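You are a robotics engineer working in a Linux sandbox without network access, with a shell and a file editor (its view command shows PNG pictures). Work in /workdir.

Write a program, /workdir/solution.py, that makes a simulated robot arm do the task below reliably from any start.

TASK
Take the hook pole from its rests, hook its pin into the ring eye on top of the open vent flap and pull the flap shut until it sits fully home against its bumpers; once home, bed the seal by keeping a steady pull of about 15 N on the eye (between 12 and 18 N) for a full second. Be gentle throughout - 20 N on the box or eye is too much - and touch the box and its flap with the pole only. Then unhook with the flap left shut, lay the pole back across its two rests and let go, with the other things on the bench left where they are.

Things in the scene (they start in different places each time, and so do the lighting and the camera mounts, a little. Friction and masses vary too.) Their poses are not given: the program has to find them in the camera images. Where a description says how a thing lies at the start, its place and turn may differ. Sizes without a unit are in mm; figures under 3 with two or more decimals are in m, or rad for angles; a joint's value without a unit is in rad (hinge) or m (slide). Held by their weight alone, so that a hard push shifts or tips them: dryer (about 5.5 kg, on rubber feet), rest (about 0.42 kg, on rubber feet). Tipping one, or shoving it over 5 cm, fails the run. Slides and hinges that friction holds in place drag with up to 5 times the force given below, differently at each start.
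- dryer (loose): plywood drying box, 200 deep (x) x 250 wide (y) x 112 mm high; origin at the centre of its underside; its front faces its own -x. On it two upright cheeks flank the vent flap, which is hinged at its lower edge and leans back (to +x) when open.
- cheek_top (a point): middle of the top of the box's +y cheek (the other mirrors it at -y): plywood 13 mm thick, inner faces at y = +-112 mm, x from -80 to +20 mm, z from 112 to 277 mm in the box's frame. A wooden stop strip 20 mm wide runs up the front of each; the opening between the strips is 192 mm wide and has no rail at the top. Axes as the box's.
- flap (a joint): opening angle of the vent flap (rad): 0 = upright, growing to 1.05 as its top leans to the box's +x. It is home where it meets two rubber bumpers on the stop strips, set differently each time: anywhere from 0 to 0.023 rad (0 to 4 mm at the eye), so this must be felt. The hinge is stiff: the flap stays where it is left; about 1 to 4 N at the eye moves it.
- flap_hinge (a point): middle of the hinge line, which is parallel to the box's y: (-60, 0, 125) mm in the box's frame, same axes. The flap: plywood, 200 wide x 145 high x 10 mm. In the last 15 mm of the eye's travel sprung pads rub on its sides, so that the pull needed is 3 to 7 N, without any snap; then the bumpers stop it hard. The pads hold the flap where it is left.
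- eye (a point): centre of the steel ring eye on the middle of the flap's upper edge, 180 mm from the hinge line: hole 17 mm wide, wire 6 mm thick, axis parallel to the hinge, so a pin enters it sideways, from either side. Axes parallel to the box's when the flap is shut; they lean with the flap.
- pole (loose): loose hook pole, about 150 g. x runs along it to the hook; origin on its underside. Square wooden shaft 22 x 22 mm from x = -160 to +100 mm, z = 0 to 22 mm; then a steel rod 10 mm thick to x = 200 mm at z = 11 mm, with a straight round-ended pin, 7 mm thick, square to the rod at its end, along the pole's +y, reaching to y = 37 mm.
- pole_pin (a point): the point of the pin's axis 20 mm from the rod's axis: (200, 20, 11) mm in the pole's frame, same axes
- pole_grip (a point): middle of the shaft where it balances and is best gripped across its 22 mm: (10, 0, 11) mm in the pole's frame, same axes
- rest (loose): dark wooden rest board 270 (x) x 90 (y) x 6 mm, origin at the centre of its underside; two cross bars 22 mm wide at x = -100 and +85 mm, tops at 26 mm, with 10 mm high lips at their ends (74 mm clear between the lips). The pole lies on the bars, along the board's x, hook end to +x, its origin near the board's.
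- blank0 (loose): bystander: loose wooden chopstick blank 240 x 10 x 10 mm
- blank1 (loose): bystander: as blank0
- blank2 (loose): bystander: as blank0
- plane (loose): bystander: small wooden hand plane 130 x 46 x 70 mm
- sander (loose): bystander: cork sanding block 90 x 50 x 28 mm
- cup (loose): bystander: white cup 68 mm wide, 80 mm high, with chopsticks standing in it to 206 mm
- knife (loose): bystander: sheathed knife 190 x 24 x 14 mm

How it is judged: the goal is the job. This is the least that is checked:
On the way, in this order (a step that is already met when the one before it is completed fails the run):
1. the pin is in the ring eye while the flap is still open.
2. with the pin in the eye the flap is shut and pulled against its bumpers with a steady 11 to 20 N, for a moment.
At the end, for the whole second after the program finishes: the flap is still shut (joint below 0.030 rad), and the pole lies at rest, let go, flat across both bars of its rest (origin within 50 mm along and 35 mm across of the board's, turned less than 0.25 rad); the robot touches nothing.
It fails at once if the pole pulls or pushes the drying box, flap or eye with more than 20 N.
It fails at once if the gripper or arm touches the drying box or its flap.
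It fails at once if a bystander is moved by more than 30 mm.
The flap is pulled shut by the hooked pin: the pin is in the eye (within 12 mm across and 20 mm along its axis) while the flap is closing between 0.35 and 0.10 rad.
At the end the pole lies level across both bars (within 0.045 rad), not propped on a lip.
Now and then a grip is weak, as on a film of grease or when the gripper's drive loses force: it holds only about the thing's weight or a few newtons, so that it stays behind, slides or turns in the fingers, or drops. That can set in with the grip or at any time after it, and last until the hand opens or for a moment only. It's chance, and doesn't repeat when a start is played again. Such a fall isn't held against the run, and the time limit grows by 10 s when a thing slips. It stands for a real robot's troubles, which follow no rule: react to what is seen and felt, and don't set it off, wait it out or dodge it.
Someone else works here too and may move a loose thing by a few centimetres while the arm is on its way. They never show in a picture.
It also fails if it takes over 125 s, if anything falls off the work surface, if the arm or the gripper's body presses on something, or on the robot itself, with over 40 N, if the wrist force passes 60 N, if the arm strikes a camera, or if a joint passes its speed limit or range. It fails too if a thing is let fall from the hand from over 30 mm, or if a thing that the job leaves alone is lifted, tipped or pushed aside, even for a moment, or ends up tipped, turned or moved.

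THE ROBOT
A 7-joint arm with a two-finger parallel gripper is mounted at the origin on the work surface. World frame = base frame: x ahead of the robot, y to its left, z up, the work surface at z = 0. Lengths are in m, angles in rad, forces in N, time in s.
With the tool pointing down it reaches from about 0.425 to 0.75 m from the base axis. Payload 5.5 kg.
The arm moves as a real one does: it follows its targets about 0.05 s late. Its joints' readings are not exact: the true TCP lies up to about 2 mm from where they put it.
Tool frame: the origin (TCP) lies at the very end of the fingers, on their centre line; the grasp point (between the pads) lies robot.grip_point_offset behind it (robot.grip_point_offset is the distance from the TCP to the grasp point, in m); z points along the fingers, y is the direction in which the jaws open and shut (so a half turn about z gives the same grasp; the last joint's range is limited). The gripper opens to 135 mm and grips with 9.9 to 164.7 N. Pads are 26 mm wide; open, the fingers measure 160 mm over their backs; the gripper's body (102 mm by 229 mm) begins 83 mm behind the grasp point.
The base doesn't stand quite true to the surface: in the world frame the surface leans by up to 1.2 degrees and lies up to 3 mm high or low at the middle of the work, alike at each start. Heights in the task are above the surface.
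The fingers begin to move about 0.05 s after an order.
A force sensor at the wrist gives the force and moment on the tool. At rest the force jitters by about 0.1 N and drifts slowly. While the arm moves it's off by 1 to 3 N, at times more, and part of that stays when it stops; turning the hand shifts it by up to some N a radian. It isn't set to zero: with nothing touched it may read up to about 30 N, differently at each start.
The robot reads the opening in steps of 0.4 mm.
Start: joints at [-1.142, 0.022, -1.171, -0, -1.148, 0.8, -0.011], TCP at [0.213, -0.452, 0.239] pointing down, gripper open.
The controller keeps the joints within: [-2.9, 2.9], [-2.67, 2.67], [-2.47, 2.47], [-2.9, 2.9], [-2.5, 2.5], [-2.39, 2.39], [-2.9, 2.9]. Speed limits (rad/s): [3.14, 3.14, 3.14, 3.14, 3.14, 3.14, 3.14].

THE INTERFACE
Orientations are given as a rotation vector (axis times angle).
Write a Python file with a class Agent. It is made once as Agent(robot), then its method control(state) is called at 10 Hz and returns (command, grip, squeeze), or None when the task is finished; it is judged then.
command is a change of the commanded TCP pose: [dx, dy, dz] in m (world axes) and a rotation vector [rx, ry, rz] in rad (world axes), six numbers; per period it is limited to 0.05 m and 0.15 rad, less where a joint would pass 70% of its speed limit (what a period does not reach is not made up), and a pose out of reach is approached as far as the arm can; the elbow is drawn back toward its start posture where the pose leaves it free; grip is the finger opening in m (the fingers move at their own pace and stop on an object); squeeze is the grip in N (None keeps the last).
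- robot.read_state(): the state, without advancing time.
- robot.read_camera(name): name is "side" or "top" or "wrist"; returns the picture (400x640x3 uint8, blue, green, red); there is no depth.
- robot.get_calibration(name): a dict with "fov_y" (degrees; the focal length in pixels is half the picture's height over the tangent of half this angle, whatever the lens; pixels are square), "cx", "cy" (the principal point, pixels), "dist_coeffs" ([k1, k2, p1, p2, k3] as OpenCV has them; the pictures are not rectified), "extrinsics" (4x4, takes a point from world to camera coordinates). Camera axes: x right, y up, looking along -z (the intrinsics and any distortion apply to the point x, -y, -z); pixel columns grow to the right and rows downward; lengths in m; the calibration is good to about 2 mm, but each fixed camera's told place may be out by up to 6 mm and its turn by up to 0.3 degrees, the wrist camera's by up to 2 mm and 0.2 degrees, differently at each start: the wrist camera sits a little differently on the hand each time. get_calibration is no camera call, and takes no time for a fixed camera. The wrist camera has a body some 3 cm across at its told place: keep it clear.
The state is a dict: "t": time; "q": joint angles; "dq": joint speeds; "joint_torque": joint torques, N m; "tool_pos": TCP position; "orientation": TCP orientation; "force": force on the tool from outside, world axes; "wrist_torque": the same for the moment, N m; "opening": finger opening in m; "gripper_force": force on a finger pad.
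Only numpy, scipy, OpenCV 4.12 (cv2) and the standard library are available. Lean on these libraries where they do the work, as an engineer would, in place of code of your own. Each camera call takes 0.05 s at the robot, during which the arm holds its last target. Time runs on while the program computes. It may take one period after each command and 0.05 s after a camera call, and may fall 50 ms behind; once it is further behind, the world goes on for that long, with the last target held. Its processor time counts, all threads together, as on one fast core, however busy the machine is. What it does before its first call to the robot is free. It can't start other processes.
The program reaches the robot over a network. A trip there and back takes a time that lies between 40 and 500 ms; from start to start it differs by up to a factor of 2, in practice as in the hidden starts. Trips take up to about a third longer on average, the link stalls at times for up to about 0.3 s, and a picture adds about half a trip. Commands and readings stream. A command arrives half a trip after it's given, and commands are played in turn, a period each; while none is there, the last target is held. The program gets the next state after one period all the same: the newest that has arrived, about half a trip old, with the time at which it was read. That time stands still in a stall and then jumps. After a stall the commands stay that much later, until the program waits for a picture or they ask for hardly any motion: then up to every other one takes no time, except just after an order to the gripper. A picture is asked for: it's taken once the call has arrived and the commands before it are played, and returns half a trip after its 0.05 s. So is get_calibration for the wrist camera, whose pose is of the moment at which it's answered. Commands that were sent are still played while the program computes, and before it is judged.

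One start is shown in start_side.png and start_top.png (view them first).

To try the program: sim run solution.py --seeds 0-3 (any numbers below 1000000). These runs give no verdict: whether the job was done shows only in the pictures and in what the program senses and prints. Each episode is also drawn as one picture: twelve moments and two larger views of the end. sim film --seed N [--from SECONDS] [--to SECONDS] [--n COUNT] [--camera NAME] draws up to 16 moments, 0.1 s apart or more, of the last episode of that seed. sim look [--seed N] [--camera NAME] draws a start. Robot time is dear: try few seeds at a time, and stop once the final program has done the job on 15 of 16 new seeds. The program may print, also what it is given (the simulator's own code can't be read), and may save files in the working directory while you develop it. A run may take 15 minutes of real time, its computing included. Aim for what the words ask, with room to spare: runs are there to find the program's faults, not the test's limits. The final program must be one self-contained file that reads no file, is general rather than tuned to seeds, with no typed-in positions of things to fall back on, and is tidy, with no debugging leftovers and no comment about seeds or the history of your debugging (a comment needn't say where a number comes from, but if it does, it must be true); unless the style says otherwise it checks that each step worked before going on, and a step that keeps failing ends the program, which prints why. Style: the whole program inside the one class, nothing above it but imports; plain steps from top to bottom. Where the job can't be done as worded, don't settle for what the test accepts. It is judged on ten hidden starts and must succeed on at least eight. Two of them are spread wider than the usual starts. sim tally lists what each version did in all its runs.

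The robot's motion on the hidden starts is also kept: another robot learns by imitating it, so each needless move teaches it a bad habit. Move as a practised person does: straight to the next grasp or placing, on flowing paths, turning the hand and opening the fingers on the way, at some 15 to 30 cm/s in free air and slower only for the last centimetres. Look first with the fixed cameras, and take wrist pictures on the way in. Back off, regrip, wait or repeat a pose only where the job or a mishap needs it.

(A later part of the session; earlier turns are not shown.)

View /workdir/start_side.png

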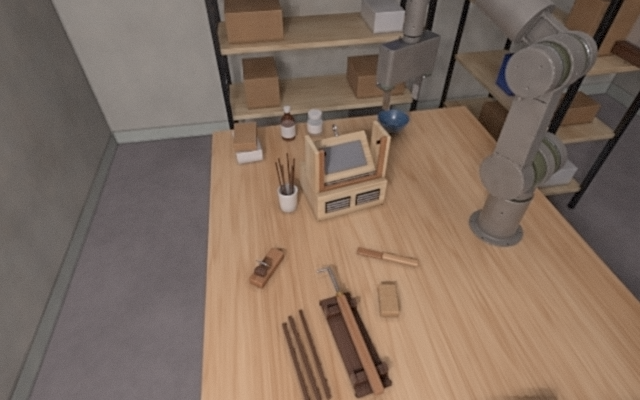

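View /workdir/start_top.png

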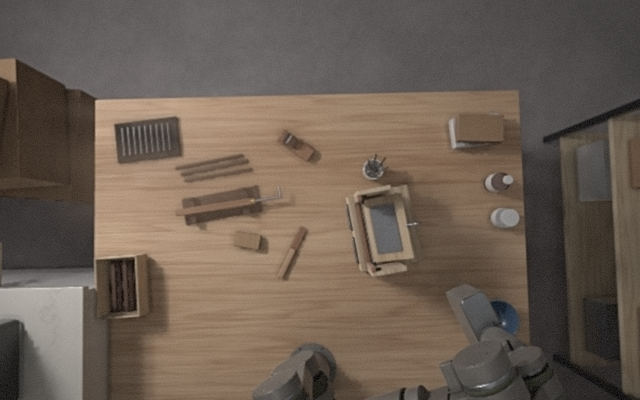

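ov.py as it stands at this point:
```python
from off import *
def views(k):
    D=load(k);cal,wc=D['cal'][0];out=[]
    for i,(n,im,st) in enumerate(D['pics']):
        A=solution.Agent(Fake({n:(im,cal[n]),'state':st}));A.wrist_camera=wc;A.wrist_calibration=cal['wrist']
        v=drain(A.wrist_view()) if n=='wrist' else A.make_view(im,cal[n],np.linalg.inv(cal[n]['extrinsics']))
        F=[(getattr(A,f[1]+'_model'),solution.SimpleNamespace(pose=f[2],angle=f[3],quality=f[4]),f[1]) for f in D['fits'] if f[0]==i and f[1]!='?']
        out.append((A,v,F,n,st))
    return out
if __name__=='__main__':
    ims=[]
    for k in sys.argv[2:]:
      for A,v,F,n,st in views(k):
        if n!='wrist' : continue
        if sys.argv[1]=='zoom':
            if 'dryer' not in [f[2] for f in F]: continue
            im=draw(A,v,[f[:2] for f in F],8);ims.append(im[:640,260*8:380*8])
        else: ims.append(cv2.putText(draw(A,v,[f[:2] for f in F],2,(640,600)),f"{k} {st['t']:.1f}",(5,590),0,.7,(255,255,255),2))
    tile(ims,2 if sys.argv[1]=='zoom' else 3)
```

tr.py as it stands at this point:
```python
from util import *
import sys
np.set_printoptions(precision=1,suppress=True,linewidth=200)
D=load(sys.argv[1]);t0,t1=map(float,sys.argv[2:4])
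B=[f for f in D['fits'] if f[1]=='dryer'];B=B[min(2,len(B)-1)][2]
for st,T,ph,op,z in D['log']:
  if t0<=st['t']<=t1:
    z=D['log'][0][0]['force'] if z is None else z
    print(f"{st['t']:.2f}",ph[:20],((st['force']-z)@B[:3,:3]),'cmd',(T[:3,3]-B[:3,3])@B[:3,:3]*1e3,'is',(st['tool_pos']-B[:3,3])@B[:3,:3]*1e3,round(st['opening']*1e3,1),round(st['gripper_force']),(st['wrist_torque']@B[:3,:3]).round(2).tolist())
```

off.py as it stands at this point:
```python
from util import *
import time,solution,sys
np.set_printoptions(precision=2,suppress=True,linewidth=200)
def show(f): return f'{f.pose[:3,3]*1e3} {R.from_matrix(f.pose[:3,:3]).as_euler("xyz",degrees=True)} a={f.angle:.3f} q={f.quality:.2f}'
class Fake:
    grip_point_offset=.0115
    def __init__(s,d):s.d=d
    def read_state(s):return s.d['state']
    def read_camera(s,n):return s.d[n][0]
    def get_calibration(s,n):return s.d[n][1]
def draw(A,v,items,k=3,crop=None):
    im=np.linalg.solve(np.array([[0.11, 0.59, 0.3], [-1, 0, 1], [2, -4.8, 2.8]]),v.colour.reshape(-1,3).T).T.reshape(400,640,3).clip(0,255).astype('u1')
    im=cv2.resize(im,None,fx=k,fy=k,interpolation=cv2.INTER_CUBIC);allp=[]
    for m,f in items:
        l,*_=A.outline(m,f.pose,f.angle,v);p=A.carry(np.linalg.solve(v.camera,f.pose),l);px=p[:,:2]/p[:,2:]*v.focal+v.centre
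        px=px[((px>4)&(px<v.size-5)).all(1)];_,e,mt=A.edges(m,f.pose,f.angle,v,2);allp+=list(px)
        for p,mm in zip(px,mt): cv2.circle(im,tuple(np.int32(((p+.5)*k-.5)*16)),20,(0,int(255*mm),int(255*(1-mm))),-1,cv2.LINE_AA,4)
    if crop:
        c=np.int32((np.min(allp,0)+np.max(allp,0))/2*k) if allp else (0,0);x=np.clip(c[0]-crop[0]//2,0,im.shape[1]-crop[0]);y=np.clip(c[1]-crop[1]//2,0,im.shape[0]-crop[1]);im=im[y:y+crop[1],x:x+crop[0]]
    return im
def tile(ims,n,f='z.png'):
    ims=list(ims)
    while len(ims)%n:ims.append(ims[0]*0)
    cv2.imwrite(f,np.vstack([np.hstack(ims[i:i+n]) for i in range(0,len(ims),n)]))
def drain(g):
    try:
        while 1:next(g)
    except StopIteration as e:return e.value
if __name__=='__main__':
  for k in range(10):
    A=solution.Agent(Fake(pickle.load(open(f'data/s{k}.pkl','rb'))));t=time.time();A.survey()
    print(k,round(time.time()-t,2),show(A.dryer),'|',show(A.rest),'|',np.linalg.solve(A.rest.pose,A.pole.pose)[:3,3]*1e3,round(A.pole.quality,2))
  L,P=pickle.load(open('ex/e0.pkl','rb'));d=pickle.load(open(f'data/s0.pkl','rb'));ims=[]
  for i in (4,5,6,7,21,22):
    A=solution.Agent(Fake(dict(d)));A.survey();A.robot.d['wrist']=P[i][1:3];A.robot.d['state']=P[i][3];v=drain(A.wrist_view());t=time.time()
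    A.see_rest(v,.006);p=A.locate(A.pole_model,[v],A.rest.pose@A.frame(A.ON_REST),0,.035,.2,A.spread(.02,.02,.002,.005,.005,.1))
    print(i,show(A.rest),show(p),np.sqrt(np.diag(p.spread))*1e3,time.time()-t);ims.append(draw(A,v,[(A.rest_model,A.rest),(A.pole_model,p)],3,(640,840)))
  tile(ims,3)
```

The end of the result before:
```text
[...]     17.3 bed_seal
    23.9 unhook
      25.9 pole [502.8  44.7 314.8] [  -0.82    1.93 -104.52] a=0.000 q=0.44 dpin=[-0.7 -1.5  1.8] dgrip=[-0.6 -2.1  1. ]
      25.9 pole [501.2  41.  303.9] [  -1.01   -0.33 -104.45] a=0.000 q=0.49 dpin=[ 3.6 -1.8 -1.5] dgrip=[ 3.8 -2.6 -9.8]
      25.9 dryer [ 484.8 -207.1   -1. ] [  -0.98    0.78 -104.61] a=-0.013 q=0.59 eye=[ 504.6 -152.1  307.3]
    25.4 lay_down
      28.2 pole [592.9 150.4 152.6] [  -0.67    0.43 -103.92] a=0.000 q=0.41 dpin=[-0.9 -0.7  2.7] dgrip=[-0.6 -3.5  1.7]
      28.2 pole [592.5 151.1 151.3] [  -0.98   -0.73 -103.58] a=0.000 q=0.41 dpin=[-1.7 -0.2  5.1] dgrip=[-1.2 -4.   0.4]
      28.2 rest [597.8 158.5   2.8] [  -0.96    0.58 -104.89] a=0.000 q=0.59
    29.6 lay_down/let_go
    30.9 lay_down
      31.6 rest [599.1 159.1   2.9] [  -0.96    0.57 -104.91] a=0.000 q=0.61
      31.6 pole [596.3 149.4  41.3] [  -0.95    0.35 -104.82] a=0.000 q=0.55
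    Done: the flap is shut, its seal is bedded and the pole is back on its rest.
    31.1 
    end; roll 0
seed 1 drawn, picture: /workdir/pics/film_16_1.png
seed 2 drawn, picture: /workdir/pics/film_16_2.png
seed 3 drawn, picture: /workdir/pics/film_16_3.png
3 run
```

```bash
cd /workdir; cat > bundle.py <<'E'
from ov import *
A0=solution.Agent(Fake(pickle.load(open('data/s0.pkl','rb'))));A=A0
def Ad(T):
    Rm,p=T[:3,:3],T[:3,3];S=np.array([[0,-p[2],p[1]],[p[2],0,-p[0]],[-p[1],p[0],0]]);return np.block([[Rm,S@Rm],[np.zeros((3,3)),Rm]])
def bundle(runs,blocks,rods,free,fewest=0,iters=10,ringfree=False,tilt=None):
    # runs: list of dict(pose, views=[(view, anglekey)], angles={key:val})
    idx=0
    for r in runs:
        r['i']=idx;idx+=12;r['ai']={}
        for k in r['angles']: r['ai'][k]=idx;idx+=1
        r['vi']=[];r['cam']=np.zeros(6);r['vn']=[np.zeros(6) for v in r['views']];r['c0']=[v.camera.copy() for v,_ in r['views']];r['p0']=r['pose'].copy()
        for v in r['views']: r['vi'].append(idx);idx+=6
    f0=idx;n=idx+len(free)+1;dz=0
    wc=1/np.array([1.2e-3]*3+[2e-3]*3)**2;wv=1/np.array([4e-4]*3+[7e-4]*3)**2
    for it in range(iters):
        rr=[(np.add(a,(0,0,dz)),np.add(b,(0,0,dz)),*c) for a,b,*c in rods]
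        M=A.model(blocks,rr,fewest);H=np.eye(n)*1e2;g=np.zeros(n);E=[]
        for r in runs:
            s=slice(r['i']+6,r['i']+12);H[s,s]+=np.diag(wc);g[s]-=wc*r['cam']
            if tilt:
                o=cv2.Rodrigues(np.linalg.solve(r['p0'],r['pose'])[:3,:3])[0].ravel()
                for k in (0,1): H[r['i']+3+k,r['i']+3+k]+=1/tilt**2;g[r['i']+3+k]-=o[k]/tilt**2
            for (v,k),vi,vn,c0 in zip(r['views'],r['vi'],r['vn'],r['c0']):
                s=slice(vi,vi+6);H[s,s]+=np.diag(wv);g[s]-=wv*vn
                d=r['cam']+vn;v.camera=c0@A.frame(d[:3],d[3:]);ang=r['angles'][k]
                J,e,m=A.edges(M,r['pose'],ang,v,4 if it<3 else 2)
                loc,out,mat,hg=A.outline(M,r['pose'],ang,v);p=A.carry(np.linalg.solve(v.camera,r['pose']),loc);px=p[:,:2]/np.maximum(p[:,2:],.01)*v.focal+v.centre;ins=((px>4)&(px<v.size-5)).all(1);loc,mat,hg=loc[ins],mat[ins],hg[ins]
                F=A.flap_frame(ang);push=J[:,:3].copy();loc[hg]=A.carry(np.linalg.inv(F),loc[hg]);push[hg]=push[hg]@F[:3,:3]
                Z=np.zeros((len(e),n));Z[:,r['i']:r['i']+6]=J[:,:6];Z[:,r['ai'][k]]=J[:,6]
                Jc=-J[:,:6]@Ad(np.linalg.solve(r['pose'],v.camera));Z[:,r['i']+6:r['i']+12]=Jc;Z[:,vi:vi+6]=Jc
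                for q,grp in enumerate(free):
                    for b,ax,sd,sg in grp:
                        bb=np.sort(blocks[b][:3],axis=1)/1e3
                        on=(mat==blocks[b][3])&(hg==blocks[b][4])&((loc>bb[:,0]-1e-6)&(loc<bb[:,1]+1e-6)).all(1)&(np.abs(loc[:,ax]-blocks[b][ax][sd]/1e3)<1e-6)
                        Z[on,f0+q]+=sg*push[on,ax]
                if ringfree: Z[mat==A.STEEL,-1]=push[mat==A.STEEL,2]
                H+=Z.T@(Z*m[:,None]);g+=Z.T@(m*e);E.append(m.mean())
        H[f0:,f0:]+=np.eye(n-f0)*1e5;d=np.linalg.solve(H,g)
        for r in runs:
            r['pose']=r['pose']@A.frame(d[r['i']:r['i']+3],d[r['i']+3:r['i']+6]);r['cam']+=d[r['i']+6:r['i']+12]
            for k in r['angles']: r['angles'][k]+=d[r['ai'][k]]
            for vi,vn in zip(r['vi'],r['vn']): vn+=d[vi:vi+6]
        for q,grp in enumerate(free):
            for b,ax,sd,sg in grp: blocks[b][ax][sd]+=sg*d[f0+q]*1e3
        dz+=d[-1]*1e3
    S=np.sqrt(np.diag(np.linalg.inv(H)))[f0:]*1e3
    for grp,s in zip(free,S): b,ax,sd,_=grp[0];print(b,'xyz'[ax],sd,round(blocks[b][ax][sd],1),'+-',round(s,1))
    print('ring dz',dz,S[-1],'match',np.mean(E))
    for r in runs:
        b=np.linalg.solve(A.bench,r['pose']);print(b[:3,3]*1e3,np.degrees(b[:2,2]),{k:round(a,3) for k,a in r['angles'].items()},r['cam']*1e3)
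def exviews(I):
    L,P=pickle.load(open('ex/e0.pkl','rb'));o=[]
    for i in I:
        B=solution.Agent(Fake({'wrist':P[i][1:3],'state':P[i][3]}));v=drain(B.wrist_view())
        if 8<=i<=20:v.hiding.append((v.hand@A.frame((0,0,-.0115),(np.pi,0,0))@A.frame(rotvec=(0,np.radians(35),0)),A.pole_bulk))
        o.append((v,0))
    return o
if __name__=='__main__':
  G,Y,Rd=A.GREY,A.PLY,A.RED;K=sys.argv[1:]
  runs=[dict(pose=A.frame((.469,-.23,-.002),(0,0,np.radians(-95.6))),views=exviews((3,11,12,15,16,19,23,24)),angles={0:.82})];runs[0]['pose'][:3,:3]=A.bench[:3,:3]@runs[0]['pose'][:3,:3]
  rest=[];pole=[]
  for k in K:
    V=views(k);r=dict(views=[],angles={});r2=dict(views=[],angles={0:0});r3=dict(views=[],angles={0:0});first=None
    for B,v,F,n,st in V:
        if n!='wrist':continue
        P=[f for m,f,nm in F if nm=='pole'];D=[f for m,f,nm in F if nm=='dryer'];Rr=[f for m,f,nm in F if nm=='rest']
        if Rr and first is None: first=True;r3['pose']=P[0].pose;r3['views'].append((v,0))
        if D:
            v.hiding.append((P[0].pose,A.pole_bulk));key=max(len(r['views'])-1,0);r['angles'][key]=D[0].angle;r['views'].append((v,key));r.setdefault('pose',D[0].pose)
    runs.append(r)
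  bl=[[[-100,100],[-125,125],[2,112],Y,False]]+[[[-80,20],[112*s,125*s],[112,277],Y,False] for s in(1,-1)]+[[[-80,-68.5],[96.5*s,112*s],[112,277],Rd,False] for s in (1,-1)]+[[[-79,-69],[-96,96],[112,126],Rd,False]]+[[[-102,-100],[16*s,95*s],[31,84],G,False] for s in(1,-1)]+[[[-65,-55],[-99.5,99.5],[130,275],Y,True],[[-67,-65],[-75,75],[155.5,246.5],G,True]]
  ring=[(-60+11.5*np.sin(a),0,305-11.5*np.cos(a)) for a in np.linspace(.6,2*np.pi-.6,9)];rods=[(a,b,3,1,A.STEEL,True) for a,b in zip(ring,ring[1:])]+[((-60,-1,305),(-60,1,305),14.5,6,A.STEEL,True)]
  two=lambda b,ax,sd:[(b,ax,sd,1),(b+1,ax,sd,-1 if ax==1 else 1)]
  sym=lambda b,ax:[(b,ax,1,1),(b,ax,0,-1)]
  free=[sym(0,0),sym(0,1),[(0,2,0,1)],two(1,0,0),two(1,0,1),two(1,1,1),two(1,1,0),two(1,2,1),two(3,0,0),two(3,0,1),two(3,1,0),[(5,0,0,1)],[(8,2,1,1)],[(8,0,1,1)],sym(8,1),[(9,0,0,1)],sym(9,1),[(9,2,0,1)],[(9,2,1,1)]]
  bundle(runs,bl,rods,free,ringfree=True)
  print('REST');p=A.bench@A.frame((.451,.329,0.001),(0,0,np.radians(-72)))
  bundle([dict(pose=p,views=exviews((4,5,6,7,9,20,21,22)),angles={0:0})],[[[-135,135],[-45,45],[0,6],A.DARK,False]]+[[[x-11,x+11],[-45,45],[6,36],A.DARK,False] for x in(-100,85)],[],[sym(0,1),sym(1,1)+sym(2,1),[(2,0,1,1)]],tilt=.003)
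  print('POLE');p=A.bench@A.frame((.4475,.3072,0.038),(0,0,np.radians(-75.3)))
  bundle([dict(pose=p,views=exviews((4,5,6,7)),angles={0:0})],[[[-170,90],[-11,11],[-11,11],m,False] for m in(Rd,A.LIGHT)],[((108,0,0),(186,0,0),5,12,A.STEEL,False),((190,8,0),(190,34,0),3.5,10,A.STEEL,False)],[sym(0,1),sym(1,1),[(0,0,1,1)],[(1,0,1,1)]],10,tilt=.003)
E
python3 bundle.py 0 1 2 3; python3 ov.py all 1 2
```

View /workdir/z.png

```bash
cd /workdir; for k in 1 2 3; do echo; python3 tr.py $k 13.5 28 | awk 'NR%2' | cut -c1-100; done
```

```text
Traceback (most recent call last):
  File "/workdir/bundle.py", line 63, in <module>
    V=views(k);r=dict(views=[],angles={});r2=dict(views=[],angles={0:0});r3=dict(views=[],angles={0:0});first=None
  File "/workdir/ov.py", line 5, in views
    A=solution.Agent(Fake({n:(im,cal[n]),'state':st}));A.wrist_camera=wc;A.wrist_calibration=cal['wrist']
  File "/workdir/solution.py", line 46, in __init__
    self.wrist_calibration = robot.get_calibration('wrist')
                             ~~~~~~~~~~~~~~~~~~~~~^^^^^^^^^
  File "/workdir/off.py", line 10, in get_calibration
    def get_calibration(s,n):return s.d[n][1]
                                    ~~~^^^
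KeyError: 'wrist'
Traceback (most recent call last):
  File "/workdir/ov.py", line 13, in <module>
    for A,v,F,n,st in views(k):
                      ~~~~~^^^
  File "/workdir/ov.py", line 5, in views
    A=solution.Agent(Fake({n:(im,cal[n]),'state':st}));A.wrist_camera=wc;A.wrist_calibration=cal['wrist']
  File "/workdir/solution.py", line 46, in __init__
    self.wrist_calibration = robot.get_calibration('wrist')
                             ~~~~~~~~~~~~~~~~~~~~~^^^^^^^^^
  File "/workdir/off.py", line 10, in get_calibration
    def get_calibration(s,n):return s.d[n][1]
                                    ~~~^^^
KeyError: 'wrist'
```

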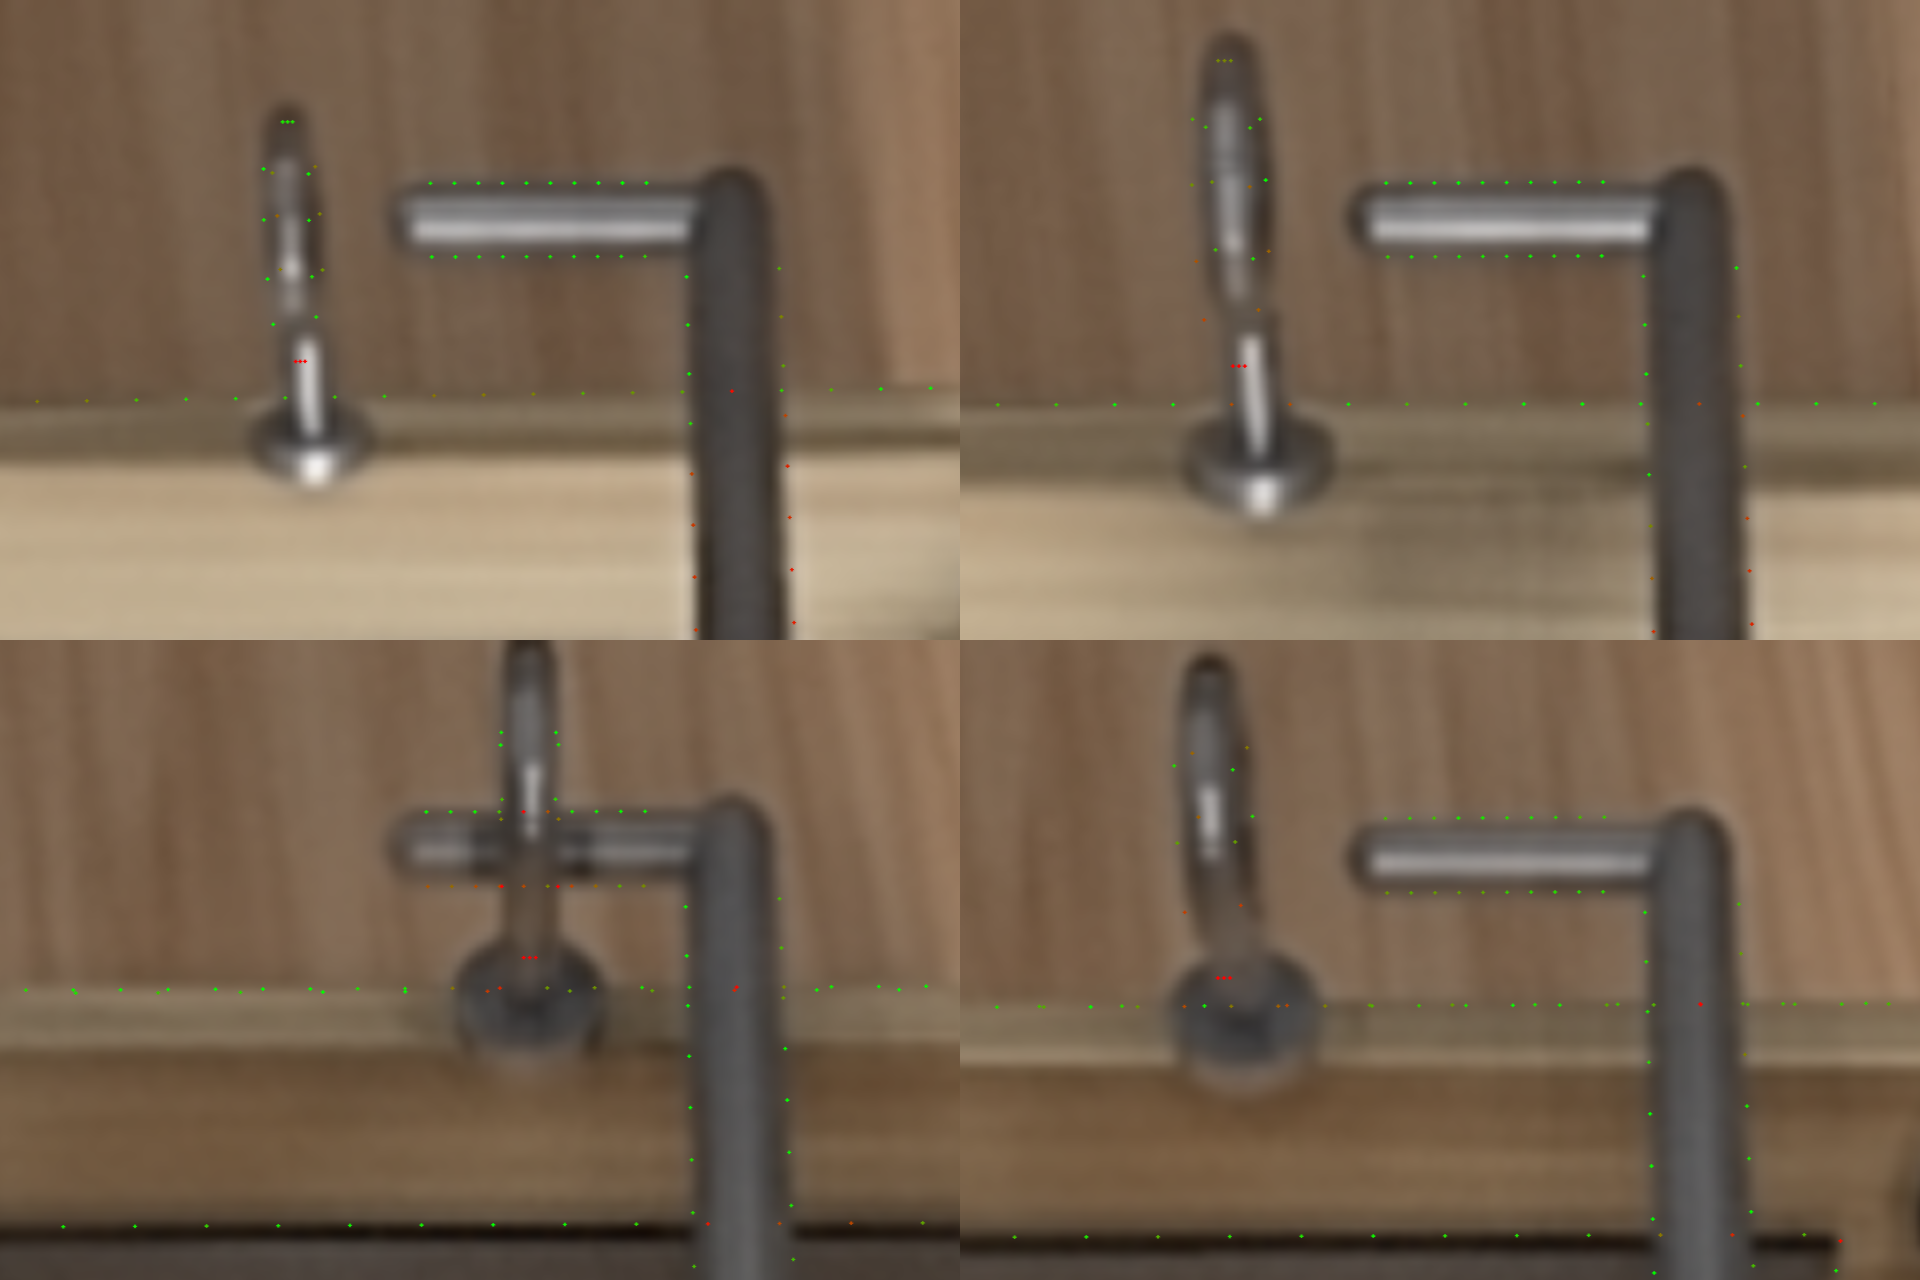

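```text

14.01 hook_eye [ 0.1 -0.1 -0. ] cmd [-110.4  -49.1  315.5] is [-110.   -50.9  315.9] 21.5 140 [0.21,
14.24 hook_eye [-0.1 -0.1 -0. ] cmd [-110.5  -43.2  315.8] is [-110.   -50.9  315.9] 21.5 140 [0.21,
14.42 hook_eye [-0.1  0.  -0.1] cmd [-110.5  -36.3  315.9] is [-110.   -50.9  315.9] 21.5 140 [0.21,
14.65 hook_eye [-0.3 -0.6  0. ] cmd [-110.5  -29.3  315.9] is [-109.7  -47.6  315.2] 21.5 140 [0.14,
14.84 hook_eye [ 0.1 -0.4 -0.3] cmd [-110.5  -22.6  315.9] is [-110.5  -39.8  315.9] 21.5 140 [0.2, 
15.03 hook_eye [ 0.  -0.5  0.2] cmd [-110.5  -19.5  315.9] is [-110.6  -33.1  316.1] 21.5 140 [0.23,
15.24 pull_shut [-0.2 -0.4  0.1] cmd [-111.1  -19.3  316.1] is [-110.6  -26.2  316.2] 21.5 140 [0.22
15.43 pull_shut [-0.3  0.1  0.5] cmd [-116.1  -19.3  318.1] is [-110.6  -20.7  316.3] 21.5 140 [0.22
15.65 pull_shut [-0.5 -0.4  0.4] cmd [-121.6  -19.3  320.3] is [-110.6  -19.2  316.3] 21.5 140 [0.21
15.85 pull_shut [-0.6 -0.6  0.2] cmd [-122.6  -19.3  320.7] is [-112.2  -19.4  316.7] 21.5 140 [0.21
16.03 pull_shut [ 5.5  0.6 -3.6] cmd [-123.8  -19.4  321. ] is [-116.8  -19.3  319. ] 21.5 140 [0.4,
16.79 pull_shut [ 5.2  0.4 -3.9] cmd [-135.8  -19.6  323. ] is [-122.2  -19.4  321.1] 21.5 140 [0.18
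17.11 pull_shut [ 5.2  0.3 -4. ] cmd [-153.8  -19.6  323.7] is [-122.2  -19.4  321.1] 21.5 140 [0.19
17.28 pull_shut [ 5.6  0.5 -3.6] cmd [-171.7  -19.6  322.4] is [-124.9  -19.6  321.7] 21.5 140 [0.27
17.51 pull_shut [ 5.3  0.5 -4.4] cmd [-189.4  -19.6  319.6] is [-140.4  -19.7  323.9] 21.5 140 [0.23
17.67 pull_shut [ 5.3 -0.4 -3.6] cmd [-206.8  -19.6  315.2] is [-154.7  -19.7  324.1] 21.5 140 [0.22
17.91 pull_shut [ 6.   0.1 -2.5] cmd [-221.2  -19.6  310.4] is [-176.3  -19.7  322.3] 21.5 140 [0.24
18.05 pull_shut [ 5.7  0.5 -1.9] cmd [-229.7  -19.6  307. ] is [-188.8  -19.7  320.2] 21.5 140 [0.24
18.32 pull_shut [ 5.3  0.7 -1.7] cmd [-236.7  -19.6  303.8] is [-211.5  -19.7  314.2] 21.5 140 [0.26
18.43 pull_shut [ 4.7  0.2 -1.2] cmd [-240.4  -19.6  302.1] is [-219.6  -19.7  311.4] 21.5 140 [0.25
18.69 bed_seal [ 5.9  0.8 -0.8] cmd [-240.7  -19.6  302. ] is [-230.7  -19.7  307. ] 21.5 140 [0.26,
18.90 bed_seal [ 8.1  0.8 -1.8] cmd [-241.8  -19.6  301.9] is [-237.3  -19.7  303.9] 21.5 140 [0.37,
18.97 bed_seal [ 9.   1.  -2.3] cmd [-241.8  -19.6  301.8] is [-238.4  -19.8  303.3] 21.5 140 [0.45,
19.32 bed_seal [ 8.4  0.6 -1.7] cmd [-241.9  -19.5  301.6] is [-239.8  -19.7  302.7] 21.5 140 [0.36,
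19.50 bed_seal [ 8.   0.6 -2. ] cmd [-242.4  -19.5  301.5] is [-240.5  -19.6  302.8] 21.5 140 [0.32,
19.72 bed_seal [ 7.9  0.  -1.9] cmd [-242.9  -19.5  301.3] is [-240.8  -19.4  302.9] 21.5 140 [0.24,
19.90 bed_seal [ 8.1 -0.3 -2.1] cmd [-243.1  -19.5  301.2] is [-240.9  -19.3  302.9] 21.5 140 [0.2, 
20.11 bed_seal [ 8.6  0.2 -2.3] cmd [-243.2  -19.5  301. ] is [-241.1  -19.2  303. ] 21.5 140 [0.25,
20.28 bed_seal [ 7.9 -0.4 -2.6] cmd [-243.7  -19.5  300.8] is [-241.6  -19.3  303.1] 21.5 140 [0.19,
20.52 bed_seal [ 7.9 -0.5 -2.4] cmd [-244.2  -19.5  300.6] is [-241.8  -19.2  303.1] 21.5 140 [0.14,
20.69 bed_seal [ 7.4 -0.6 -2.6] cmd [-244.4  -19.5  300.4] is [-241.9  -19.1  303.2] 21.5 140 [0.1, 
20.91 bed_seal [ 8.  -0.5 -1.6] cmd [-244.6  -19.5  300.2] is [-242.   -19.   302.7] 21.5 140 [0.16,
21.10 bed_seal [ 7.2 -0.4 -1.5] cmd [-245.2  -19.5  300.1] is [-242.5  -19.   302.5] 21.5 140 [0.15,
21.29 bed_seal [ 7.4 -0.6 -1.4] cmd [-245.6  -19.5  300. ] is [-242.7  -19.   302.5] 21.5 140 [0.13,
21.52 bed_seal [ 7.6 -0.5 -1.5] cmd [-245.8  -19.5  299.9] is [-243.   -19.   302.5] 21.5 140 [0.13,
21.70 bed_seal [ 7.8 -0.3 -0.6] cmd [-246.1  -19.5  299.8] is [-243.3  -19.   302.2] 21.5 140 [0.17,
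21.90 bed_seal [ 7.6 -0.2 -0.5] cmd [-246.6  -19.5  299.8] is [-243.5  -19.   302. ] 21.5 140 [0.18,
22.08 bed_seal [ 7.7 -0.1 -0.5] cmd [-246.9  -19.5  299.7] is [-243.6  -19.   301.9] 21.5 140 [0.17,
22.29 bed_seal [ 7.5 -0.1 -0.2] cmd [-247.2  -19.5  299.7] is [-243.8  -19.   301.7] 21.5 140 [0.2, 
22.43 bed_seal [8.  0.1 0. ] cmd [-247.5  -19.5  299.7] is [-244.   -19.1  301.5] 21.5 140 [0.25, -0
22.65 bed_seal [ 7.9 -0.2 -0.2] cmd [-247.9  -19.5  299.7] is [-244.4  -19.   301.6] 21.5 140 [0.21,
22.89 bed_seal [ 8.1 -0.2 -0.3] cmd [-248.3  -19.5  299.7] is [-244.7  -19.   301.7] 21.5 140 [0.19,
23.09 bed_seal [ 7.8 -0.3 -0.3] cmd [-248.6  -19.5  299.7] is [-245.   -18.9  301.7] 21.5 140 [0.17,
23.26 bed_seal [ 7.9 -0.5 -0.3] cmd [-248.9  -19.5  299.6] is [-245.3  -18.9  301.7] 21.5 140 [0.16,
23.49 bed_seal [ 8.  -0.5 -0.2] cmd [-249.3  -19.5  299.6] is [-245.6  -18.9  301.7] 21.5 140 [0.16,
23.71 bed_seal [ 8.  -0.7 -0.4] cmd [-249.6  -19.5  299.6] is [-245.9  -18.9  301.7] 21.5 140 [0.14,
23.91 bed_seal [ 7.9 -0.7 -0.2] cmd [-249.9  -19.5  299.6] is [-246.2  -18.8  301.7] 21.5 140 [0.13,
24.03 bed_seal [ 7.8 -0.7 -0.3] cmd [-250.3  -19.5  299.5] is [-246.5  -18.8  301.7] 21.5 140 [0.13,
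24.27 bed_seal [ 7.7 -0.6 -0.4] cmd [-250.7  -19.5  299.5] is [-246.8  -18.8  301.7] 21.5 140 [0.11,
24.52 bed_seal [ 8.9 -0.3 -0.5] cmd [-250.9  -19.5  299.5] is [-247.   -18.8  301.7] 21.5 140 [0.16,
24.67 bed_seal [10.4  0.2 -0.5] cmd [-251.   -19.5  299.4] is [-247.2  -18.8  301.7] 21.5 140 [0.23,
24.88 bed_seal [11.8  0.5 -0.7] cmd [-251.1  -19.5  299.4] is [-247.3  -18.9  301.7] 21.5 140 [0.32,
25.06 bed_seal [12.4  0.7 -0.8] cmd [-251.2  -19.5  299.3] is [-247.4  -18.9  301.7] 21.5 140 [0.35,
25.31 bed_seal [12.6  0.9 -1. ] cmd [-251.3  -19.5  299.3] is [-247.4  -18.9  301.7] 21.5 140 [0.36,
25.50 bed_seal [12.9  0.7 -0.7] cmd [-251.4  -19.5  299.2] is [-247.4  -18.8  301.6] 21.5 140 [0.38,
25.70 bed_seal [13.1  0.8 -0.6] cmd [-251.4  -19.5  299.2] is [-247.4  -18.8  301.6] 21.5 140 [0.4, 
25.89 bed_seal [13.2  1.  -0.7] cmd [-251.5  -19.5  299.1] is [-247.4  -18.8  301.6] 21.5 140 [0.4, 
26.09 bed_seal [13.6  1.  -0.6] cmd [-251.6  -19.5  299. ] is [-247.5  -18.8  301.6] 21.5 140 [0.4, 
26.31 bed_seal [13.8  1.  -0.7] cmd [-251.6  -19.5  299. ] is [-247.5  -18.8  301.6] 21.5 140 [0.4, 
26.37 bed_seal [13.7  1.  -0.9] cmd [-251.6  -19.5  299. ] is [-247.5  -18.8  301.6] 21.5 140 [0.41,
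26.69 bed_seal [13.9  1.  -0.7] cmd [-251.7  -19.5  299. ] is [-247.5  -18.7  301.6] 21.5 140 [0.4, 
26.92 bed_seal [14.   0.9 -0.8] cmd [-251.7  -19.5  299. ] is [-247.5  -18.7  301.6] 21.5 140 [0.41,
27.08 bed_seal [14.   1.  -0.8] cmd [-251.7  -19.5  299. ] is [-247.5  -18.7  301.6] 21.5 140 [0.41,
27.31 unhook [14.   0.9 -0.7] cmd [-250.8  -19.5  299. ] is [-247.5  -18.7  301.6] 21.5 140 [0.41, -
27.50 unhook [14.   1.  -0.9] cmd [-248.   -19.5  299. ] is [-247.5  -18.7  301.6] 21.5 140 [0.41, -
27.71 unhook [14.   0.9 -0.8] cmd [-245.   -19.7  299. ] is [-247.5  -18.7  301.6] 21.5 140 [0.41, -
27.92 unhook [14.   0.8 -0.8] cmd [-243.2  -24.3  299. ] is [-247.5  -18.7  301.6] 21.5 140 [0.41, -

13.78 hook_eye [-0.2  0.  -0.2] cmd [-123.1  -48.6  318. ] is [-123.1  -51.2  317.6] 21.5 140 [0.02,
13.98 hook_eye [-0.1 -0.  -0. ] cmd [-122.8  -42.5  318. ] is [-123.1  -51.2  317.6] 21.5 140 [0.02,
14.18 hook_eye [ 1.  -0.2 -0.2] cmd [-122.8  -35.5  318. ] is [-123.3  -51.2  318.7] 21.5 140 [-0.04
14.38 hook_eye [-0.3 -0.7 -0.3] cmd [-122.8  -28.5  318. ] is [-122.6  -45.7  320.1] 21.5 140 [0.03,
14.54 hook_eye [-0.2 -0.3 -0.7] cmd [-122.8  -22.7  318. ] is [-121.   -39.9  318.8] 21.5 140 [0.0, 
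14.73 hook_eye [-0.  -0.5 -0.2] cmd [-122.8  -21.2  318. ] is [-121.2  -30.8  318.7] 21.5 140 [0.01,
14.97 pull_shut [ 0.1 -0.4 -0.3] cmd [-125.2  -21.2  318.8] is [-122.8  -23.4  318.4] 21.5 140 [0.02
15.18 pull_shut [ 0.3 -0.7 -0.4] cmd [-132.   -21.2  320.8] is [-123.2  -20.5  318.3] 21.5 140 [0.02
15.38 pull_shut [ 0.4 -0.3 -0.6] cmd [-135.2  -21.2  321.8] is [-125.   -18.8  318.6] 21.5 140 [0.03
15.53 pull_shut [ 0.1 -0.3 -0.5] cmd [-135.4  -21.2  321.9] is [-129.   -20.3  320. ] 21.5 140 [0.03
16.34 pull_shut [ 4.9 -0.  -3.9] cmd [-141.1  -21.1  322.4] is [-135.1  -21.2  322.4] 21.5 140 [0.17
16.54 pull_shut [ 4.8 -0.2 -3.8] cmd [-157.8  -21.1  322.6] is [-135.1  -21.2  322.4] 21.5 140 [0.17
16.73 pull_shut [ 6.  -0.2 -3.5] cmd [-175.7  -21.1  320.9] is [-137.4  -21.   322.5] 21.5 140 [0.02
16.96 pull_shut [ 5.8  0.2 -2.8] cmd [-193.3  -21.1  317.6] is [-152.9  -21.   323.1] 21.5 140 [0.1,
17.16 pull_shut [ 5.4  0.4 -2.7] cmd [-210.4  -21.1  312.8] is [-170.1  -21.1  322.2] 21.5 140 [0.07
17.38 pull_shut [ 6.2 -0.2 -3.2] cmd [-223.5  -21.1  308.1] is [-188.6  -21.1  319.3] 21.5 140 [0.11
17.52 pull_shut [ 5.9  0.5 -2.6] cmd [-231.3  -21.1  304.8] is [-201.   -21.1  316.3] 21.5 140 [0.13
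17.77 pull_shut [ 5.4  0.  -2.1] cmd [-237.   -21.2  302.2] is [-220.3  -21.3  310.1] 21.5 140 [0.13
17.97 pull_shut [ 5.5  0.4 -2.1] cmd [-238.2  -21.2  301.6] is [-228.3  -21.3  306.9] 21.5 140 [0.13
18.14 bed_seal [ 8.4  0.7 -2.4] cmd [-238.8  -21.2  301.5] is [-234.2  -21.3  304.3] 21.5 140 [0.23,
18.34 bed_seal [ 9.1  0.7 -2.2] cmd [-239.1  -21.2  301.4] is [-237.   -21.4  303. ] 21.5 140 [0.22,
18.57 bed_seal [ 8.7  0.5 -2.4] cmd [-239.3  -21.2  301.2] is [-237.6  -21.5  302.8] 21.5 140 [0.23,
18.77 bed_seal [ 8.4  0.7 -2.1] cmd [-239.7  -21.2  301. ] is [-238.3  -21.5  302.7] 21.5 140 [0.27,
18.92 bed_seal [ 8.2  0.6 -1.9] cmd [-240.2  -21.2  300.9] is [-238.5  -21.6  302.6] 21.5 140 [0.28,
19.18 bed_seal [ 8.3  0.7 -1.5] cmd [-240.5  -21.2  300.7] is [-238.6  -21.6  302.5] 21.5 140 [0.3, 
19.38 bed_seal [ 8.6  1.  -1.5] cmd [-240.7  -21.2  300.6] is [-239.2  -21.6  302.4] 21.5 140 [0.32,
19.54 bed_seal [ 8.3  0.9 -1.4] cmd [-241.2  -21.2  300.5] is [-239.6  -21.7  302.3] 21.5 140 [0.33,
19.77 bed_seal [ 8.4  0.7 -1.3] cmd [-241.6  -21.2  300.4] is [-239.7  -21.7  302.2] 21.5 140 [0.3, 
19.98 bed_seal [ 8.4  0.8 -1. ] cmd [-241.8  -21.2  300.3] is [-240.2  -21.8  302.1] 21.5 140 [0.34,
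20.18 bed_seal [ 8.3  0.9 -0.9] cmd [-242.3  -21.2  300.2] is [-240.6  -21.9  302. ] 21.5 140 [0.36,
20.32 bed_seal [ 8.3  0.9 -1. ] cmd [-242.7  -21.2  300.1] is [-240.8  -22.1  301.9] 21.5 140 [0.34,
20.57 bed_seal [ 8.4  0.9 -0.9] cmd [-242.9  -21.2  300.1] is [-241.2  -22.4  301.8] 21.5 140 [0.34,
20.70 bed_seal [ 8.5  1.  -0.5] cmd [-243.3  -21.2  300. ] is [-241.5  -22.6  301.8] 21.5 140 [0.35,
20.98 bed_seal [ 8.4 -0.  -0.6] cmd [-243.7  -21.2  300. ] is [-241.9  -22.8  301.7] 21.5 140 [0.21,
21.18 bed_seal [ 8.2  0.2 -0.6] cmd [-244.1  -21.2  299.9] is [-242.1  -22.6  301.6] 21.5 140 [0.18,
21.36 bed_seal [ 8.1  0.4 -0.5] cmd [-244.4  -21.2  299.9] is [-242.5  -22.7  301.6] 21.5 140 [0.21,
21.56 bed_seal [ 8.2  0.7 -0.1] cmd [-244.9  -21.2  299.9] is [-242.9  -22.7  301.5] 21.5 140 [0.27,
21.77 bed_seal [8.  0.9 0.1] cmd [-245.2  -21.2  299.9] is [-243.3  -22.8  301.5] 21.5 140 [0.32, -0
21.98 bed_seal [ 7.9  0.7 -0.1] cmd [-245.6  -21.2  299.9] is [-243.7  -22.9  301.4] 21.5 140 [0.33,
22.14 bed_seal [ 8.1  0.9 -0.2] cmd [-246.   -21.2  299.8] is [-244.   -23.   301.4] 21.5 140 [0.31,
22.37 bed_seal [8.1 1.  0.1] cmd [-246.4  -21.2  299.9] is [-244.4  -23.1  301.3] 21.5 140 [0.35, -0
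22.52 bed_seal [8.  0.9 0.3] cmd [-246.7  -21.2  299.9] is [-244.7  -23.1  301.3] 21.5 140 [0.35, -0
22.77 bed_seal [9.  1.4 0.2] cmd [-247.   -21.2  299.9] is [-245.2  -23.2  301.2] 21.5 140 [0.38, -0
22.98 bed_seal [ 8.7  1.3 -0.3] cmd [-247.3  -21.2  299.9] is [-245.2  -23.3  301.4] 21.5 140 [0.37,
23.16 bed_seal [10.6  1.5 -0.5] cmd [-247.5  -21.2  299.9] is [-245.3  -23.3  301.4] 21.5 140 [0.4, 
23.38 bed_seal [11.3  1.6 -0.5] cmd [-247.7  -21.2  299.8] is [-245.4  -23.5  301.5] 21.5 140 [0.44,
23.54 bed_seal [12.2  2.  -0.8] cmd [-247.7  -21.2  299.8] is [-245.5  -23.5  301.5] 21.5 140 [0.48,
23.75 bed_seal [12.8  2.1 -0.9] cmd [-247.8  -21.2  299.7] is [-245.6  -23.6  301.5] 21.5 140 [0.5, 
23.97 bed_seal [13.   2.4 -0.8] cmd [-247.9  -21.2  299.6] is [-245.6  -23.6  301.5] 21.5 140 [0.51,
24.18 bed_seal [13.7  2.1 -0.6] cmd [-247.9  -21.2  299.6] is [-245.7  -23.8  301.5] 21.5 140 [0.5, 
24.37 bed_seal [14.   2.3 -0.8] cmd [-247.9  -21.2  299.5] is [-245.7  -23.8  301.5] 21.5 140 [0.54,
24.55 bed_seal [13.8  1.6 -1. ] cmd [-248.   -21.2  299.4] is [-245.7  -23.5  301.5] 21.5 140 [0.38,
24.77 bed_seal [13.9  1.5 -0.8] cmd [-248.1  -21.2  299.4] is [-245.7  -23.5  301.5] 21.5 140 [0.39,
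24.92 bed_seal [13.7  1.4 -0.9] cmd [-248.1  -21.2  299.3] is [-245.7  -23.5  301.5] 21.5 140 [0.38,
25.17 unhook [13.6  1.4 -0.8] cmd [-248.   -21.2  299.2] is [-245.7  -23.5  301.4] 21.5 140 [0.39, -
25.38 unhook [13.5  1.4 -0.9] cmd [-245.9  -21.2  299.2] is [-245.7  -23.5  301.4] 21.5 140 [0.39, -
25.57 unhook [13.4  1.6 -0.8] cmd [-243.   -21.4  299.2] is [-245.7  -23.5  301.4] 21.5 140 [0.4, -1
25.76 unhook [13.5  0.8 -0.9] cmd [-241.3  -26.8  299.2] is [-245.7  -23.3  301.4] 21.5 140 [0.23, -
25.98 unhook [ 5.2 -1.1 -0.7] cmd [-241.2  -38.2  299.3] is [-245.1  -23.   301.4] 21.5 140 [-0.21, 
26.12 unhook [-0.1 -0.3 -0.9] cmd [-241.2  -48.9  299.3] is [-243.7  -22.1  301.4] 21.5 140 [0.04, 1
26.36 unhook [-0. -0. -1.] cmd [-241.2  -52.2  299.3] is [-241.   -30.6  299.8] 21.5 140 [0.05, 1.25
26.56 lay_down [ 0.1 -1.  -1.2] cmd [-241.8  -51.4  299.3] is [-239.4  -43.9  299.6] 21.5 140 [0.0, 
27.42 lay_down [ 0.2 -0.4 -0.9] cmd [-251.3  -39.7  299.6] is [-240.8  -52.2  299.9] 21.5 140 [0.04,
27.57 lay_down [ 0.2 -0.5 -1. ] cmd [-277.2   -8.   300.4] is [-240.9  -52.2  299.9] 21.5 140 [0.04,
27.79 lay_down [ 1.2 -2.9 -0. ] cmd [-311.3   33.8  298.3] is [-244.2  -48.3  299.4] 21.5 140 [-0.15
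28.00 lay_down [ 3.6 -4.4 -2.8] cmd [-343.1   73.3  282.8] is [-259.3  -26.7  301.4] 21.5 140 [-0.17

13.56 hook_eye [ 0.2 -0.3 -0.2] cmd [-138.9  -31.3  318.9] is [-138.8  -48.   319.3] 21.5 140 [0.05,
13.79 hook_eye [ 0.6 -0.1  1. ] cmd [-138.9  -24.3  318.9] is [-140.5  -39.3  318.7] 21.5 140 [0.09,
13.98 hook_eye [ 0.1 -0.4  0.2] cmd [-138.9  -19.7  318.9] is [-140.2  -33.   318.7] 21.5 140 [0.08,
14.18 pull_shut [0.1 0.  0.2] cmd [-139.4  -19.2  319. ] is [-139.   -26.1  319.2] 21.5 140 [0.08, 0
14.37 pull_shut [0.3 0.5 0.1] cmd [-144.7  -19.2  320.1] is [-138.7  -20.5  319.3] 21.5 140 [0.11, 0
14.58 pull_shut [ 0.3 -0.1  0.1] cmd [-150.7  -19.2  321.4] is [-138.6  -18.9  319.5] 21.5 140 [0.08
14.78 pull_shut [ 1.  -0.2 -0.1] cmd [-152.   -19.2  321.6] is [-140.2  -19.   320.4] 21.5 140 [0.07
14.93 pull_shut [ 2.5  0.  -1.5] cmd [-153.2  -19.2  321.6] is [-146.3  -18.9  321.4] 21.5 140 [0.13
15.86 pull_shut [ 3.2  0.1 -0.7] cmd [-165.4  -19.1  320.8] is [-151.6  -19.   322.3] 21.5 140 [0.04
16.00 pull_shut [ 3.3  0.3 -0.5] cmd [-183.2  -19.1  318.5] is [-151.6  -19.   322.3] 21.5 140 [0.05
16.27 pull_shut [ 3.6  0.6 -0.2] cmd [-200.7  -19.1  314.5] is [-159.3  -19.   321.8] 21.5 140 [0.19
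16.48 pull_shut [ 3.2  0.4 -0.9] cmd [-217.4  -19.   309.2] is [-177.1  -18.9  319.9] 21.5 140 [0.14
16.67 pull_shut [ 3.6  0.2 -0. ] cmd [-228.8  -19.   304.7] is [-194.1  -18.9  316.6] 21.5 140 [0.16
16.87 pull_shut [ 2.4  0.3 -0.6] cmd [-235.8  -19.   301.6] is [-211.2  -18.8  311.8] 21.5 140 [0.15
17.07 pull_shut [ 2.1  0.5 -0. ] cmd [-238.7  -19.   300.2] is [-225.   -18.8  306.6] 21.5 140 [0.14
17.27 bed_seal [ 3.   0.9 -0.5] cmd [-238.8  -19.   300.2] is [-233.4  -18.8  303.1] 21.5 140 [0.15,
17.47 bed_seal [ 5.4  0.7 -0.3] cmd [-240.2  -19.   300.1] is [-237.5  -18.9  301.1] 21.5 140 [0.23,
17.66 bed_seal [ 5.9  0.8 -0. ] cmd [-240.5  -19.   300.1] is [-237.9  -18.9  300.9] 21.5 140 [0.21,
17.88 bed_seal [ 6.5  0.9 -0.2] cmd [-240.5  -19.   300.1] is [-238.6  -18.9  301. ] 21.5 140 [0.23,
18.07 bed_seal [6.7 0.8 0. ] cmd [-241.4  -19.   300.1] is [-239.1  -18.8  301. ] 21.5 140 [0.21, -0
18.26 bed_seal [ 6.   0.8 -0.2] cmd [-241.9  -19.   300.1] is [-239.3  -18.8  301.1] 21.5 140 [0.17,
18.44 bed_seal [ 6.5  0.9 -0.4] cmd [-242.1  -19.   300.1] is [-239.6  -18.8  301.2] 21.5 140 [0.21,
18.63 bed_seal [ 6.1  1.  -0.3] cmd [-242.8  -19.   300.1] is [-240.3  -18.8  301.1] 21.5 140 [0.15,
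18.87 bed_seal [ 5.5  0.7 -0.3] cmd [-243.4  -19.   300. ] is [-240.8  -18.7  301.1] 21.5 140 [0.13,
19.04 bed_seal [ 4.9  0.6 -0.4] cmd [-243.8  -19.   300. ] is [-240.8  -18.7  301.2] 21.5 140 [0.11,
19.27 bed_seal [ 5.2 -0.   0. ] cmd [-244.3  -19.   300. ] is [-241.8  -18.7  301.1] 21.5 140 [0.05,
19.47 bed_seal [ 4.9 -0.3 -0. ] cmd [-244.9  -19.   300. ] is [-242.5  -18.6  301.1] 21.5 140 [-0.05
19.67 bed_seal [ 5.2 -0.5 -0.1] cmd [-245.4  -19.   300. ] is [-242.9  -18.5  301.1] 21.5 140 [-0.09
19.81 bed_seal [ 5.2 -0.4  0.2] cmd [-245.8  -19.   300. ] is [-243.3  -18.5  301.2] 21.5 140 [-0.11
20.07 bed_seal [ 5.  -0.5  0.5] cmd [-246.4  -19.   300. ] is [-244.2  -18.4  301.1] 21.5 140 [-0.07
20.26 bed_seal [ 5.1 -0.5  1.6] cmd [-246.9  -19.   300.1] is [-245.1  -18.7  300.7] 21.5 140 [-0.02
20.47 bed_seal [ 5.  -0.5  1.6] cmd [-247.4  -19.   300.2] is [-245.8  -18.7  300.7] 21.5 140 [0.01,
20.67 bed_seal [ 5.  -0.2  1.6] cmd [-247.9  -19.   300.4] is [-246.5  -18.7  300.7] 21.5 140 [0.05,
20.87 bed_seal [ 4.8 -0.2  1.5] cmd [-248.5  -19.   300.5] is [-247.   -18.8  300.7] 21.5 140 [0.03,
21.06 bed_seal [ 4.9 -0.3  1. ] cmd [-249.   -19.   300.6] is [-247.4  -18.8  300.8] 21.5 140 [0.01,
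21.23 bed_seal [ 4.8 -0.2  1. ] cmd [-249.5  -19.   300.7] is [-247.9  -18.7  301. ] 21.5 140 [0.03,
21.45 bed_seal [7.1 0.3 0.8] cmd [-249.9  -19.   300.7] is [-248.3  -18.8  301.1] 21.5 140 [0.12, -0
21.65 bed_seal [9.4 0.8 0.3] cmd [-250.   -19.   300.8] is [-248.5  -18.9  301.1] 21.5 140 [0.21, -0
21.87 bed_seal [11.8  1.7  0.1] cmd [-250.   -19.   300.8] is [-248.7  -18.9  301.2] 21.5 140 [0.36,
22.05 bed_seal [12.3  1.8 -0.1] cmd [-250.2  -19.   300.8] is [-248.7  -18.9  301.2] 21.5 140 [0.38,
22.27 bed_seal [12.6  1.8 -0. ] cmd [-250.3  -19.   300.8] is [-248.8  -18.9  301.2] 21.5 140 [0.39,
22.40 bed_seal [12.9  1.7 -0.2] cmd [-250.4  -19.   300.8] is [-248.8  -18.9  301.3] 21.5 140 [0.41,
22.68 bed_seal [13.4  1.8 -0.3] cmd [-250.5  -19.   300.8] is [-248.8  -18.9  301.3] 21.5 140 [0.42,
22.82 bed_seal [13.4  1.9 -0.3] cmd [-250.6  -19.   300.7] is [-248.8  -18.9  301.4] 21.5 140 [0.42,
23.07 bed_seal [13.5  2.  -0.4] cmd [-250.6  -19.   300.7] is [-248.9  -18.9  301.4] 21.5 140 [0.41,
23.27 bed_seal [13.6  2.2 -0.4] cmd [-250.6  -19.   300.7] is [-248.9  -18.9  301.4] 21.5 140 [0.45,
23.48 bed_seal [13.8  2.  -0.4] cmd [-250.7  -19.   300.6] is [-248.9  -18.8  301.4] 21.5 140 [0.39,
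23.67 bed_seal [14.1  1.8 -0.5] cmd [-250.7  -19.   300.6] is [-249.   -18.8  301.4] 21.5 140 [0.37,
23.82 bed_seal [14.2  1.7 -0.3] cmd [-250.7  -19.   300.6] is [-249.   -18.7  301.4] 21.5 140 [0.34,
24.02 unhook [14.2  1.6 -0.4] cmd [-249.8  -19.   300.6] is [-249.   -18.7  301.4] 21.5 140 [0.31, -
24.25 unhook [14.4  1.5 -0.4] cmd [-247.   -19.   300.6] is [-249.   -18.6  301.4] 21.5 140 [0.32, -
24.45 unhook [14.4  1.5 -0.4] cmd [-244.8  -22.3  300.6] is [-249.   -18.6  301.4] 21.5 140 [0.32, -
24.64 unhook [14.4  1.4 -0.4] cmd [-244.5  -32.9  300.6] is [-249.   -18.6  301.4] 21.5 140 [0.33, -
24.84 unhook [3.7 1.3 0.3] cmd [-244.5  -44.4  300.6] is [-248.3  -19.5  300.5] 21.5 140 [0.28, 0.17
25.02 unhook [-0.5  0.6  0.5] cmd [-244.5  -49.7  300.6] is [-246.1  -25.2  300.2] 21.5 140 [0.11, 1
25.22 unhook [-0.3  0.6  0.1] cmd [-244.5  -50.   300.6] is [-244.8  -37.   301. ] 21.5 140 [0.06, 1
26.04 lay_down [0.2 0.2 0.1] cmd [-249.5  -47.5  300.5] is [-244.3  -49.9  301.1] 21.5 140 [0.07, 1.
26.26 lay_down [0.1 0.2 0.2] cmd [-274.4  -34.9  300.1] is [-244.2  -49.9  301.1] 21.5 140 [0.07, 1.
26.44 lay_down [ 0.7 -0.8  0.4] cmd [-315.7  -14.   293.5] is [-246.2  -48.9  301.2] 21.5 140 [-0.05
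26.67 lay_down [ 1.8 -0.4 -0. ] cmd [-348.1    2.9  266. ] is [-271.9  -37.2  300.2] 21.5 140 [-0.01
26.82 lay_down [1.3 0.5 1.4] cmd [-362.5   11.3  217.7] is [-301.7  -23.1  296.6] 21.5 140 [0.06, 1.
27.03 lay_down [-0.4  0.8  0.9] cmd [-365.9   14.1  169. ] is [-339.3   -2.2  278.3] 21.5 140 [0.09,
27.25 lay_down [-1.3 -0.6  0.7] cmd [-365.8   14.7  141.9] is [-358.1    7.6  238.7] 21.5 140 [0.05,
27.45 lay_down [-1.   0.9 -0.6] cmd [-365.7   14.8  136.6] is [-367.    14.7  187.2] 21.5 140 [0.15,
27.65 lay_down [ 0.4  0.4 -0.8] cmd [-365.7   14.8  134.1] is [-368.2   15.4  151.5] 21.5 140 [0.07,
```

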